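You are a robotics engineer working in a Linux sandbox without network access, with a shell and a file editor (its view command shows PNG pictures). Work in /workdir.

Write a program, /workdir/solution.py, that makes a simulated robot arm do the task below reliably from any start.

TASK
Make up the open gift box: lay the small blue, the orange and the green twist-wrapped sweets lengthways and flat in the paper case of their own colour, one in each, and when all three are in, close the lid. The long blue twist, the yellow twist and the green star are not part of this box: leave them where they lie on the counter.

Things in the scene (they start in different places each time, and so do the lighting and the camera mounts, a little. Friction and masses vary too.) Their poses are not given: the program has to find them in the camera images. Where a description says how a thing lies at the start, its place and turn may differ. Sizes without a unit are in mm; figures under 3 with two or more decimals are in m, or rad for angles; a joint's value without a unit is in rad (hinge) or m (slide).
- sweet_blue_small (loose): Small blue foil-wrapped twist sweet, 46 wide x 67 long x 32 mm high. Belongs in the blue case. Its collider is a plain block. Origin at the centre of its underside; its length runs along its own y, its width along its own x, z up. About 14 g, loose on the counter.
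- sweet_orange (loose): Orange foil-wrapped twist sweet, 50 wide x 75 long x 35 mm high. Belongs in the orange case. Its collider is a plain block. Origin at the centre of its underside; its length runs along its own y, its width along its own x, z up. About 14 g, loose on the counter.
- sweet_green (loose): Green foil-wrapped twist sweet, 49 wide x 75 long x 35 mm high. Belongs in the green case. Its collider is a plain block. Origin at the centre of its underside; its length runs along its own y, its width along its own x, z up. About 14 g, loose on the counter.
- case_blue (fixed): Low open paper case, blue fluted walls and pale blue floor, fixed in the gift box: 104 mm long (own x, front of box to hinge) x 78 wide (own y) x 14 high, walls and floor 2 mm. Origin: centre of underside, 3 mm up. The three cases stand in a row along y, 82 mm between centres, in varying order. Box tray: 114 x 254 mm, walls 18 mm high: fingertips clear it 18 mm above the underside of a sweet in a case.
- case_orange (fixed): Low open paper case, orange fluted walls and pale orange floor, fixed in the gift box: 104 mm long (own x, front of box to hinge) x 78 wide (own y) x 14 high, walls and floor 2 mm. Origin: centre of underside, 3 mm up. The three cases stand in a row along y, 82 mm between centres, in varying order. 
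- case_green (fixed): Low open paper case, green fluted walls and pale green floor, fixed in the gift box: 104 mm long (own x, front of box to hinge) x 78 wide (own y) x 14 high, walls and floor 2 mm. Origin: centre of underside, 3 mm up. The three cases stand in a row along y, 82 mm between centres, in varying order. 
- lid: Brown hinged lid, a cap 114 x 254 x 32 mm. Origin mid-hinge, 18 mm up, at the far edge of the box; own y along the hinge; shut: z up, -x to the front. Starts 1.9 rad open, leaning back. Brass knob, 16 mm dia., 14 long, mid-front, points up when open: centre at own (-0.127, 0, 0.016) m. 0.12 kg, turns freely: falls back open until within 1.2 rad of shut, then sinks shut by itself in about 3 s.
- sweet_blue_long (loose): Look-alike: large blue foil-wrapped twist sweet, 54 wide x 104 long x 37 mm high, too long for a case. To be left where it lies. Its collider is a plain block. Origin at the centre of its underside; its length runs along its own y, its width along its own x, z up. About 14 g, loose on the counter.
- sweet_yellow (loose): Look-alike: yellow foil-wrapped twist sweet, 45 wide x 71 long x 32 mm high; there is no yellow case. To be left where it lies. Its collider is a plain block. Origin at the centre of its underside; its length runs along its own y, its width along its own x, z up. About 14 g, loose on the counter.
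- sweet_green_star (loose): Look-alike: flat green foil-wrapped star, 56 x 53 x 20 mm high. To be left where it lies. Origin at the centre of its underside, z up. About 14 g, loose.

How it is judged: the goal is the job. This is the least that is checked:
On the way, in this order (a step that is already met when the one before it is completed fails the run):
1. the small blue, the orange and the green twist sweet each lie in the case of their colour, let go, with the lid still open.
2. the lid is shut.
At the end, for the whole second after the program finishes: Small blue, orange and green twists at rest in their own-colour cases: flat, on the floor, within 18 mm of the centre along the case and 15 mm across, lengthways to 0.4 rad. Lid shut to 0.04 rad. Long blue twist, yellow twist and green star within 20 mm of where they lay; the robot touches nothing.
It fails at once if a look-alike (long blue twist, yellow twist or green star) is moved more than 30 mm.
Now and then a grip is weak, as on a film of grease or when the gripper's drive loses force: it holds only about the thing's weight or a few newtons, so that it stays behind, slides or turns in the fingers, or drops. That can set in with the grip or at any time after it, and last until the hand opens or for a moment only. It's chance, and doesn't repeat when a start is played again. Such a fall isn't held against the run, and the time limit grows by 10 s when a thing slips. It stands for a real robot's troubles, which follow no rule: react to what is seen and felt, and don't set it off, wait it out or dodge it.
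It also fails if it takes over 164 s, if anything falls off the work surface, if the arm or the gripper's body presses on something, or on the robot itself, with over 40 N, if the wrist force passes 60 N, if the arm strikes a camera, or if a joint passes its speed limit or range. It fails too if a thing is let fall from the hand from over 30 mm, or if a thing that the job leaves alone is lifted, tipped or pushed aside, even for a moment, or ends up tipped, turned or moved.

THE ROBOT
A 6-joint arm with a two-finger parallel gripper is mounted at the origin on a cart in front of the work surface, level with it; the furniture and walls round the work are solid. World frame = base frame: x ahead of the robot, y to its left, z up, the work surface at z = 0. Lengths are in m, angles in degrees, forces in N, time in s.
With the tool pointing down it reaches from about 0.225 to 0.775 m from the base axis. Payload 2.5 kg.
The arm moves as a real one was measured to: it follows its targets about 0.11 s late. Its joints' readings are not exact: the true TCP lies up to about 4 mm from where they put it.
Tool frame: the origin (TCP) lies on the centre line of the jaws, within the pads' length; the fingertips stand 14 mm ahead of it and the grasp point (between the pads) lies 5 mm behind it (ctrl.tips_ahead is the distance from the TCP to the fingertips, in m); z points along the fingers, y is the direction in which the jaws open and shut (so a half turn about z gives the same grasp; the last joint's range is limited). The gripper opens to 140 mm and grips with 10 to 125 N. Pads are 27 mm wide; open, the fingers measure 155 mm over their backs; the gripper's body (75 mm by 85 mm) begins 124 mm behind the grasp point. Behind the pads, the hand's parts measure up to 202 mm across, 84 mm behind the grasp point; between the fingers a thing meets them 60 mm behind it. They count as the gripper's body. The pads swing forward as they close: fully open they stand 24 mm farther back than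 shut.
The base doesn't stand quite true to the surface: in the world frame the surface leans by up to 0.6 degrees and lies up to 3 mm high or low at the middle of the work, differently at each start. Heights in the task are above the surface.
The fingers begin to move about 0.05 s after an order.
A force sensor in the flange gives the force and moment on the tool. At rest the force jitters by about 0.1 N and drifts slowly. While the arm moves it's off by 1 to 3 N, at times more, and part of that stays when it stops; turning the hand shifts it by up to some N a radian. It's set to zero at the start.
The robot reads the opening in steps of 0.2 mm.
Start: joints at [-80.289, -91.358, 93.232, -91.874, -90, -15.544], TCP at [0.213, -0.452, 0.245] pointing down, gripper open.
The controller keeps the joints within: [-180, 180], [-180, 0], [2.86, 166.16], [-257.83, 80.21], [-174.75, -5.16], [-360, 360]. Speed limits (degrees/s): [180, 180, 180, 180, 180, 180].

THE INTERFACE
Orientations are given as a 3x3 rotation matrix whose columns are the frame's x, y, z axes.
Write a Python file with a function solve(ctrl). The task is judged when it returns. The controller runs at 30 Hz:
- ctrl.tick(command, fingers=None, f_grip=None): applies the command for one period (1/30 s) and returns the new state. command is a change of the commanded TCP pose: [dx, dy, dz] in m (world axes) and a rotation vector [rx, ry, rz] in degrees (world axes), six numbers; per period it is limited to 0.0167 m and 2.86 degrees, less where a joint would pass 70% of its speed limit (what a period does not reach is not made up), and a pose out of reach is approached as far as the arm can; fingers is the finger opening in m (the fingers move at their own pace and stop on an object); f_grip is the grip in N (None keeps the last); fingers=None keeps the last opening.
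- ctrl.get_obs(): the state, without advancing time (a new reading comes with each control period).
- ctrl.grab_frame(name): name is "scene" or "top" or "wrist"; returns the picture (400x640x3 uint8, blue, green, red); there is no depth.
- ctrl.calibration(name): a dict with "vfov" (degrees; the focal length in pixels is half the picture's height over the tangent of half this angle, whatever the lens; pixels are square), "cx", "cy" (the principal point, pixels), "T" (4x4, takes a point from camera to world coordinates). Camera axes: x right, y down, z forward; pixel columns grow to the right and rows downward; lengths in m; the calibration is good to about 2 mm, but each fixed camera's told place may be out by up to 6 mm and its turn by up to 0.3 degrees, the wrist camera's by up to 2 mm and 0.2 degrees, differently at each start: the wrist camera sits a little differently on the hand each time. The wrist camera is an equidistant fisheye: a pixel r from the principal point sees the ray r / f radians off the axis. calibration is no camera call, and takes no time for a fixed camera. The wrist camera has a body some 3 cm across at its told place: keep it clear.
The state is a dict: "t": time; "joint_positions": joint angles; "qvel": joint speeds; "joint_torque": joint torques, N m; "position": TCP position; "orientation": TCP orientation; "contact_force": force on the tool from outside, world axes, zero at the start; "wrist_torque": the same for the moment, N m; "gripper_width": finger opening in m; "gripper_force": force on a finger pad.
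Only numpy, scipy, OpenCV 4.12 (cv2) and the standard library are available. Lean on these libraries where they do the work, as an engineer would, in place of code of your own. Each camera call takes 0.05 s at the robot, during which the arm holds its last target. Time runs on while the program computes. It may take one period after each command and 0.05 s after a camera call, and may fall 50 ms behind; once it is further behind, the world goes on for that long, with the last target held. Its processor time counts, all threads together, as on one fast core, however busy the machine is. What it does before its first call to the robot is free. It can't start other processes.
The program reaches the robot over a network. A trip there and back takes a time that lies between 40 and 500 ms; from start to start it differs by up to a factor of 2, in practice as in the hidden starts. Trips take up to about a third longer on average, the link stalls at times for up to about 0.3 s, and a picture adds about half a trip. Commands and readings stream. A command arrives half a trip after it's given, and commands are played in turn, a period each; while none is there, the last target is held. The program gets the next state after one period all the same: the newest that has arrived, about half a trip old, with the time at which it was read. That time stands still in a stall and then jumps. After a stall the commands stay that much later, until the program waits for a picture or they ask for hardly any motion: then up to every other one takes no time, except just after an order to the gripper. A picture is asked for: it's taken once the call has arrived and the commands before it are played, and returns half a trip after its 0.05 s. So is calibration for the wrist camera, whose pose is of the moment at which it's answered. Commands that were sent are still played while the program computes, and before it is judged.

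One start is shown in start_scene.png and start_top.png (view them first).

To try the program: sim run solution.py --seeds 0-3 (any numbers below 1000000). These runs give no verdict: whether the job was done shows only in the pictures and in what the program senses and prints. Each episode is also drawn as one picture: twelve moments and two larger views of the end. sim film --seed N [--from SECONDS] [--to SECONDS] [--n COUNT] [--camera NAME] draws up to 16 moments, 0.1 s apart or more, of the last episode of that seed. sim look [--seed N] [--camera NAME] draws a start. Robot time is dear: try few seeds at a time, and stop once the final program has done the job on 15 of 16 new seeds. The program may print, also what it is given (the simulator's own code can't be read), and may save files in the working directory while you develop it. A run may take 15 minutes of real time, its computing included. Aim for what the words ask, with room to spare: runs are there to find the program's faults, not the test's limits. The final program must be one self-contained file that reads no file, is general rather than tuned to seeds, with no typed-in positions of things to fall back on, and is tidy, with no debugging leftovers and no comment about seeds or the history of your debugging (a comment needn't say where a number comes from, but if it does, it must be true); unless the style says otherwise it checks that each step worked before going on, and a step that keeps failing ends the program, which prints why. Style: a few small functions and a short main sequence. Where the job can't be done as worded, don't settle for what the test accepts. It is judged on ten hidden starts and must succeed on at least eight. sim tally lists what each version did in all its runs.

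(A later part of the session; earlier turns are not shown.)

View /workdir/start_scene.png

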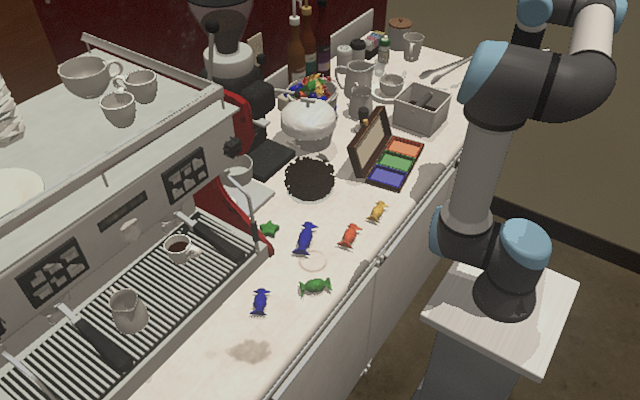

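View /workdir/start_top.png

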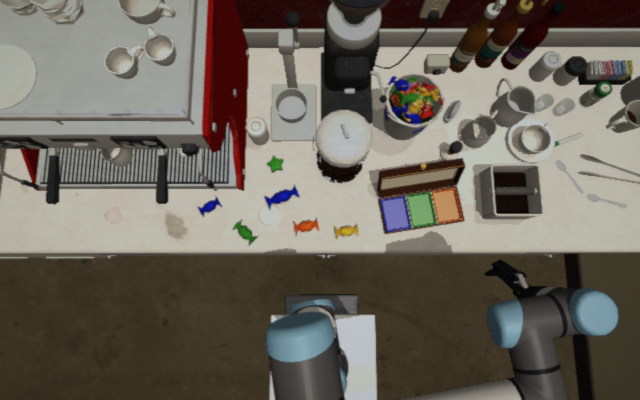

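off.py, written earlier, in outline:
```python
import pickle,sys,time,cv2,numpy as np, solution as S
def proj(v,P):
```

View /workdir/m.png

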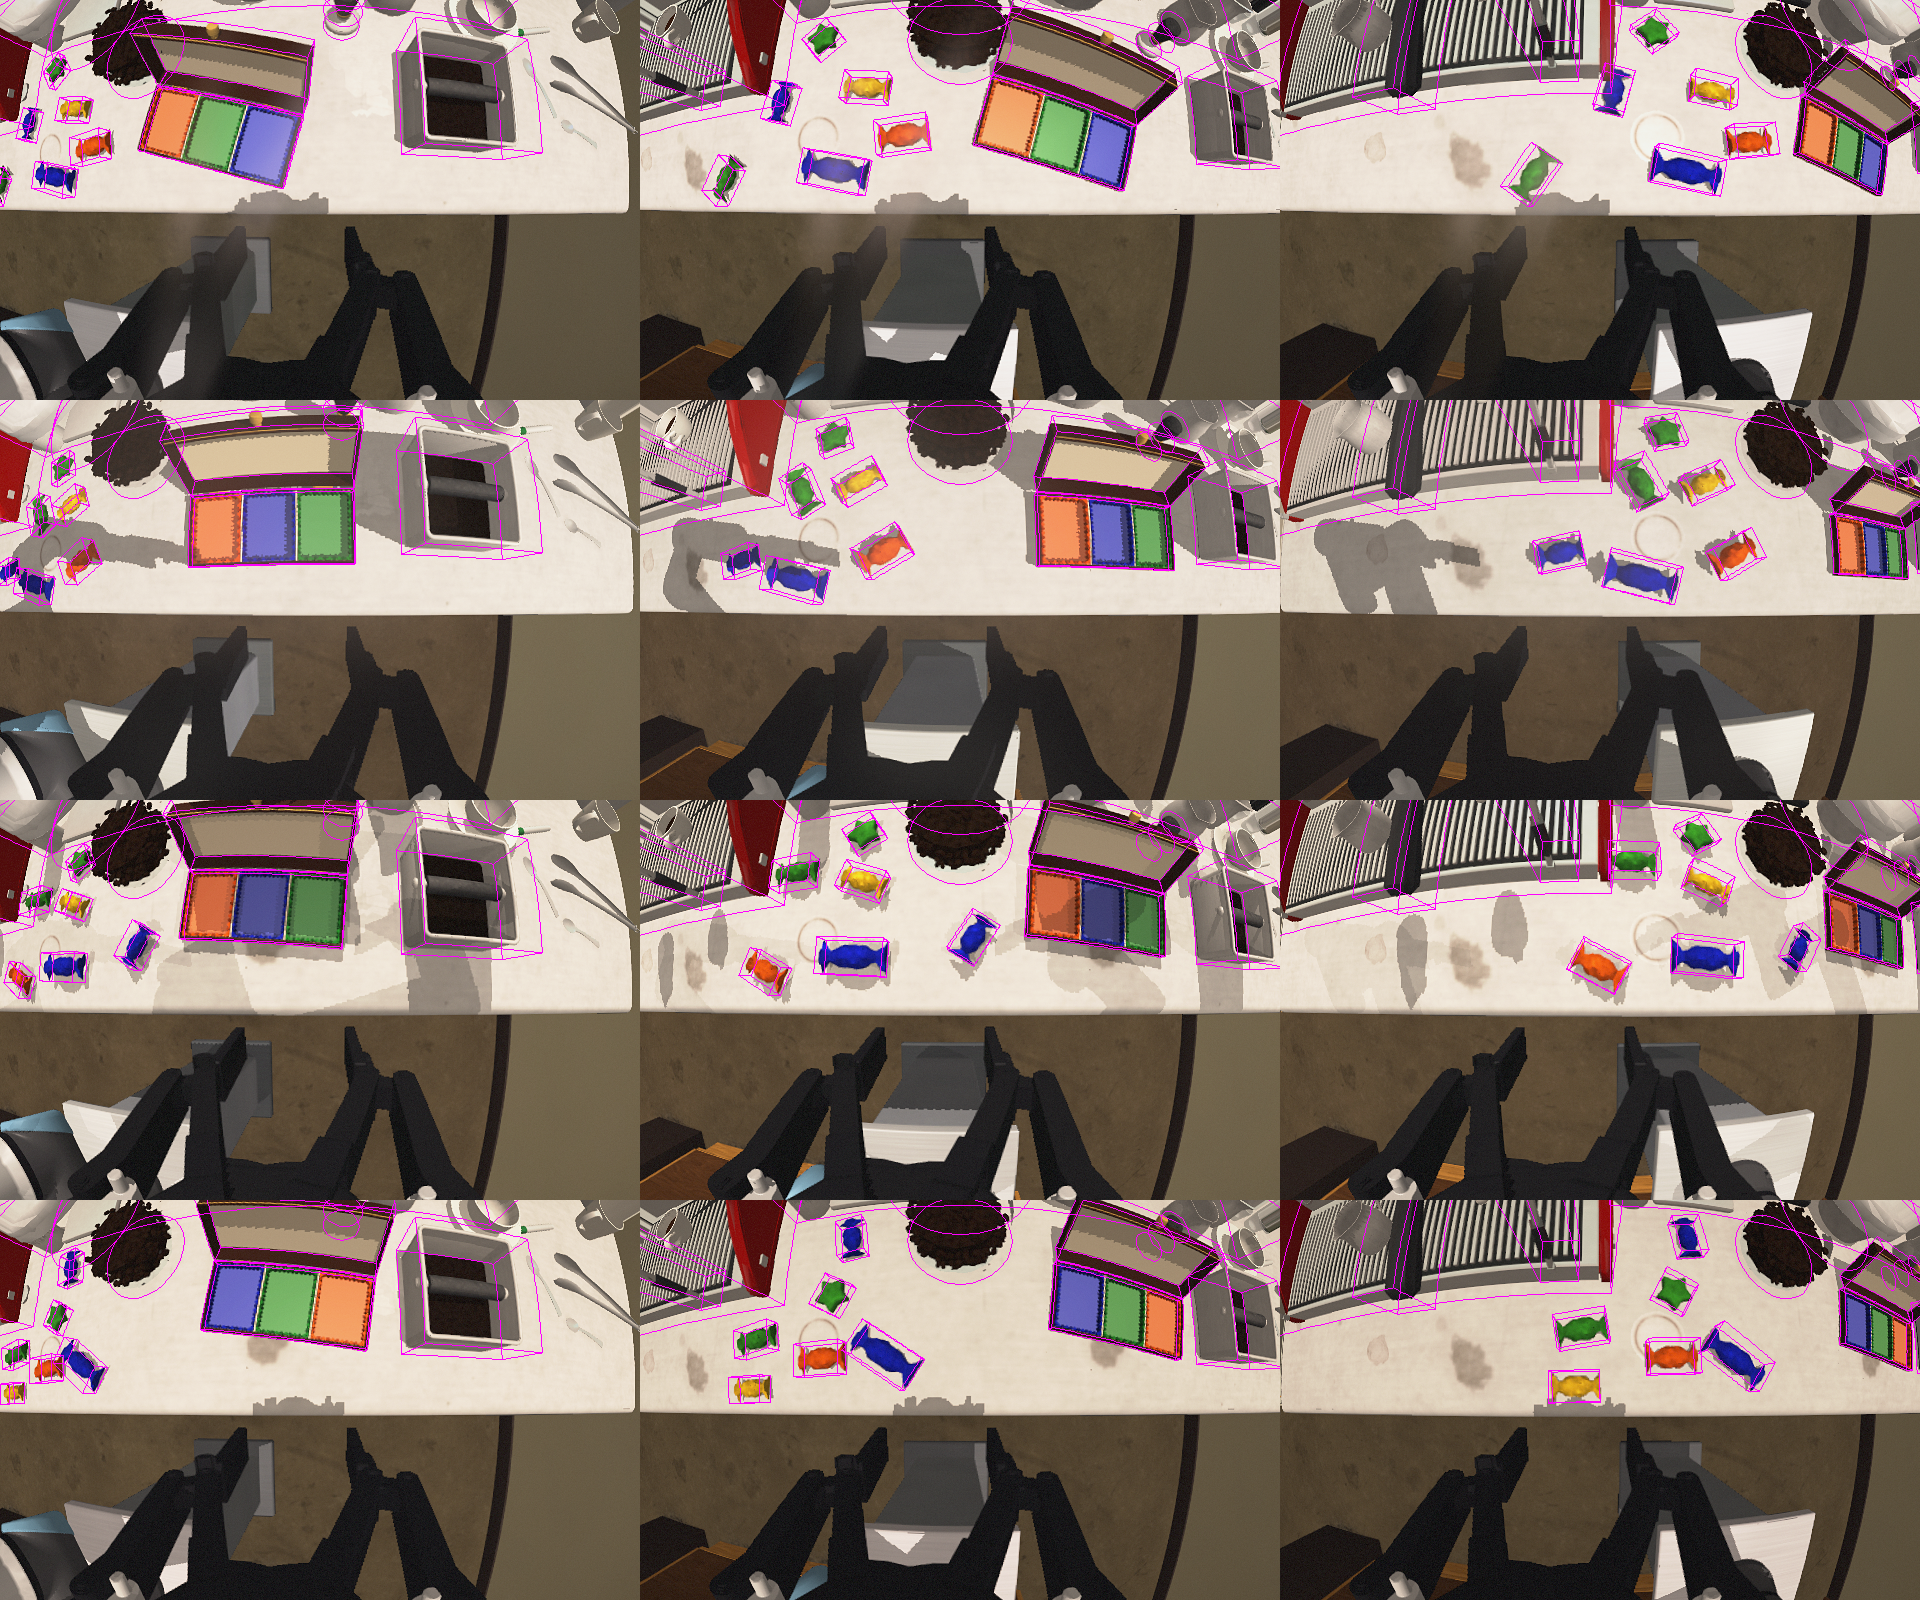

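```bash
cd /workdir; cat > off2.py <<'E'
import pickle,cv2,numpy as np, solution as S
np.set_printoptions(precision=1,suppress=True,linewidth=200)
b0=S.blobs
for k in range(5):
    V=[S.View(im,c['T'],c) for im,c,o in pickle.load(open(f'd/s{k}.pkl','rb'))]
    S.blobs=b0;box=S.locate_box(V);print(k,box.centre*1e3)
    for th in (.001,.004,.007):
        S.blobs=lambda m,p,v,t:b0(m,p,v,th)
        sw=S.locate_sweets(V,box);print('  ',th,np.array([sw[n].centre[2]*1e3-S.SIZE[n][2]*500 for n in sw]))
    print('   x    ',np.array([sw[n].centre[0]*1e2 for n in sw]));print('   y    ',np.array([sw[n].centre[1]*1e2 for n in sw]))
V=pickle.load(open('d/s1.pkl','rb'));W=pickle.load(open('d/s3.pkl','rb'))
def crop(v,P):
    import off
    u=off.proj(S.View(v[0],v[1]['T'],v[1]),np.array(P));return cv2.resize(cv2.getRectSubPix(v[0],(110,110),tuple(u)),None,fx=4,fy=4,interpolation=cv2.INTER_CUBIC)
cv2.imwrite('m.png',np.vstack([np.hstack([crop(X[i],[.54,.24,.03]) for i in (2,3,4,5)]) for X in (V,W)]))
E
python3 off2.py; sim look --seed 19 --camera scene
```

View /workdir/m.png

```text
0 [ 506.4 -288.9   -0.8]
   0.001 [2.7 1.1 5.3 2.5 6.4 2.7]
   0.004 [2.5 1.1 4.9 2.7 6.6 2.7]
   0.007 [3.2 1.4 4.7 7.2 2.2]
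   x     [44.2 53.3 41.8 59.9 51.9]
   y     [30.2  6.6 46.5 17.7 15.9]
1 [ 469.8 -217.4   -6.2]
   0.001 [0.3 4.  5.7 2.2 0.2]
   0.004 [0.4 4.4 5.8 2.5 0.2]
   0.007 [0.5 4.7 7.4 0.1 3.  0.1]
   x     [52.9 45.9 40.2 40.9 53.8 64. ]
   y     [23.9  2.3 35.7 13.1  8.4 17.2]
2 [ 474.7 -304.2   -1. ]
   0.001 [ 2.9  3.  -2.2  4.5  3.3 -1.5]
   0.004 [ 3.   2.8 -2.3  4.4  3.1 -1.5]
   0.007 [ 3.3  2.8 -1.4  5.8  4.1 -1.5]
   x     [43.3 43.6 54.4 39.8 54.8 64.1]
   y     [31.8  5.3 19.8 20.1  9.5 15.2]
3 [ 509.3 -290.6   -3.4]
   0.001 [ 0.3  2.5 15.9  1.7 -0.3 -1.4]
   0.004 [ 0.5  2.4 15.8  2.2  0.1 -1.4]
   0.007 [ 0.4  2.1 14.8  1.7 -0.4 -1.2]
   x     [45.6 41.3 57.2 42.9 55.  64.2]
   y     [-7.9 26.2 20.9 10.1  9.1  9.8]
4 [ 512.9 -330.7    1.1]
   0.001 [-2.7  4.5 -0.5  3.4  2.4 -1.4]
   0.004 [-2.8  4.6 -0.6  3.8  2.8 -1.3]
   0.007 [-2.5  5.7 -0.8  3.7  3.  -1.4]
   x     [63.2 42.8 46.9 43.1 38.4 53.3]
   y     [11.7 15.4 28.7  5.1 29.6 14.5]
picture: /workdir/pics/look_35.png
```

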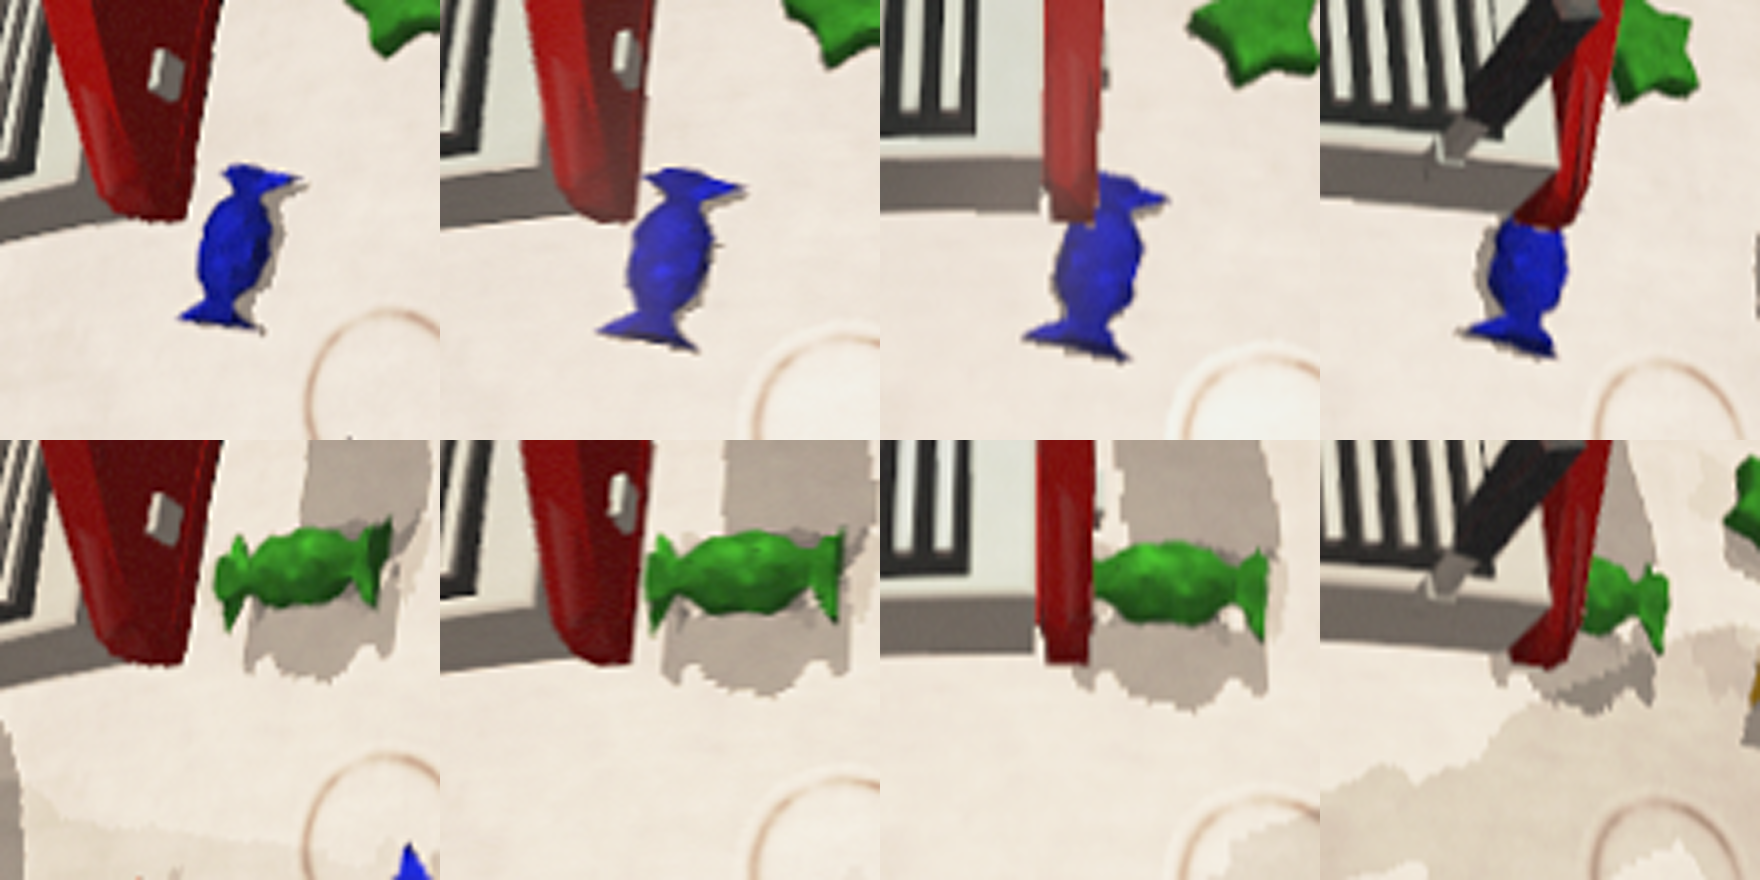

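```bash
cd /workdir; for s in $(seq 32 119); do sim look --seed $s --camera top; done | tail -1
cat > lay.py <<'E'
import pickle,cv2,numpy as np, solution as S, off
np.set_printoptions(precision=3,suppress=True,linewidth=200)
# panel foot from the wrist views
V=[S.View(im,c['T'],c) for im,c,o in pickle.load(open('d/s1.pkl','rb'))]
from scipy.optimize import least_squares
def tri(obs):
    px={i:off.proj(V[i],np.array([.54,.24,.03]))+(np.array(u)-219.5)/4 for i,u in obs.items()}
    r=least_squares(lambda P:np.concatenate([off.proj(V[i],P)-u for i,u in px.items()]),[.54,.24,.03]);return r.x,r.fun
print('foot',tri({2:(185,220),3:(195,220),4:(215,222),5:(250,226)}));print('tray top corner',tri({2:(82,150),3:(100,155),4:(160,157),5:(232,175)}));print('wand tip',tri({4:(0,0),5:(130,155)}))
ref,c=pickle.load(open('d/p0.pkl','rb'))['top']
f=200/np.tan(np.radians(c['vfov'])/2)
def pin(P):
    q=(P-c['T'][:3,3])@c['T'][:3,:3];return np.stack([c['cx']+f*q[...,0]/q[...,2],c['cy']+f*q[...,1]/q[...,2]],-1)
sift=cv2.SIFT_create();m=np.zeros((400,640),np.uint8);m[40:262]=255;k0,d0=sift.detectAndCompute(ref,m)
x,y=np.meshgrid(np.arange(.345,.7,S.CELL),np.arange(-.5,.56,S.CELL),indexing='ij');P=np.dstack([x,y,x*0+.017]);U=pin(P)
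files={s:s+1 for s in range(8)}|{s:s+3 for s in range(8,32)}|{s:s+4 for s in range(32,120)}
L={}
for s,n in files.items():
    im=cv2.imread(f'pics/look_{n}.png');k,d=sift.detectAndCompute(im,m)
    M=[a for a,b in cv2.BFMatcher().knnMatch(d0,d,2) if a.distance<.75*b.distance]
    H,inl=cv2.findHomography(np.float32([k0[a.queryIdx].pt for a in M]),np.float32([k[a.trainIdx].pt for a in M]),cv2.RANSAC,1.5)
    u=cv2.perspectiveTransform(U,H).astype(np.float32);hsv=cv2.cvtColor(cv2.remap(im,u,None,1),cv2.COLOR_BGR2HSV)
    v=S.View(None,c['T'],c);sw={};cs={}
    for col in S.COLOURS:
        for b in sorted(S.blobs(S.colour_mask(hsv,col),P,v,.009),key=lambda b:b.area):
            b=b._replace(centre=b.centre+[.002,.000,0])
            if b.area>.005 and b.width>.055 and b.centre[1]<-.08: cs[col]=b.centre
            elif S.name_of(b,col) and b.centre[1]>-.2: sw[S.name_of(b,col)]=S.Thing(b.centre,b.yaw)
    if len(cs)<3 or len(sw)<6: print(s,'incomplete',list(cs),list(sw));continue
    o=sorted(cs,key=lambda k:cs[k][1]);r=cs[o[2]]-cs[o[0]]
    L[s]=(np.mean(list(cs.values()),0)*[1,1,0],np.arctan2(-r[0],r[1]),o,{k:tuple(t) for k,t in sw.items()})
pickle.dump(L,open('d/lay.pkl','wb'))
for s in(0,6,19,20,25,29):
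    if s in L: print(s,L[s][0],[L[s][3][n][0][:2] for n in S.TARGETS])
im=np.full((700,1300,3),255,np.uint8)
pt=lambda p:(int((.6-p[1])*1000),int((.9-p[0])*1000))
for s in S.FITTINGS: cv2.rectangle(im,pt(s.centre-s.half),pt(s.centre+s.half),(0,0,0))
for s,l in L.items():
    cv2.circle(im,pt(l[0]),3,(0,0,0))
    for n,(p,a) in l[3].items():
        if n in S.TARGETS: d=np.array([np.cos(a),np.sin(a),0])*.012;cv2.line(im,pt(p-d),pt(p+d),(0,0,255),2)
cv2.imwrite('m.png',im)
E
python3 lay.py
```

View /workdir/m.png

```text
picture: /workdir/pics/look_123.png
foot (array([0.53 , 0.241, 0.056]), array([-0.683,  1.407,  0.178,  0.336,  1.611, -0.645, -1.202, -0.965]))
tray top corner (array([0.54 , 0.261, 0.097]), array([ 0.976,  7.923,  0.765,  1.498,  0.422, -2.623,  0.182, -5.826]))
wand tip (array([0.544, 0.306, 0.137]), array([  0.826,  19.899,   2.19 , -20.398]))
6 incomplete ['blue', 'green'] ['blue', 'long blue', 'green star', 'green', 'orange', 'yellow twist']
79 incomplete ['blue', 'green', 'orange'] ['long blue', 'green star', 'green', 'orange', 'yellow twist']
82 incomplete ['blue', 'green'] ['blue', 'long blue', 'green star', 'green', 'orange', 'yellow twist']
99 incomplete ['blue', 'green'] ['blue', 'long blue', 'green star', 'green', 'orange', 'yellow twist']
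0 [ 0.511 -0.307  0.   ] [array([0.424, 0.3  ]), array([ 0.43 , -0.109]), array([0.526, 0.088])]
19 [ 0.47  -0.219  0.   ] [array([0.533, 0.237]), array([0.462, 0.02 ]), array([0.406, 0.355])]
20 [ 0.474 -0.303  0.   ] [array([0.44 , 0.323]), array([0.44 , 0.053]), array([0.552, 0.2  ])]
25 [ 0.511 -0.289  0.   ] [array([ 0.459, -0.079]), array([0.42, 0.26]), array([0.586, 0.209])]
29 [ 0.515 -0.331  0.   ] [array([0.638, 0.114]), array([0.435, 0.153]), array([0.476, 0.286])]
```

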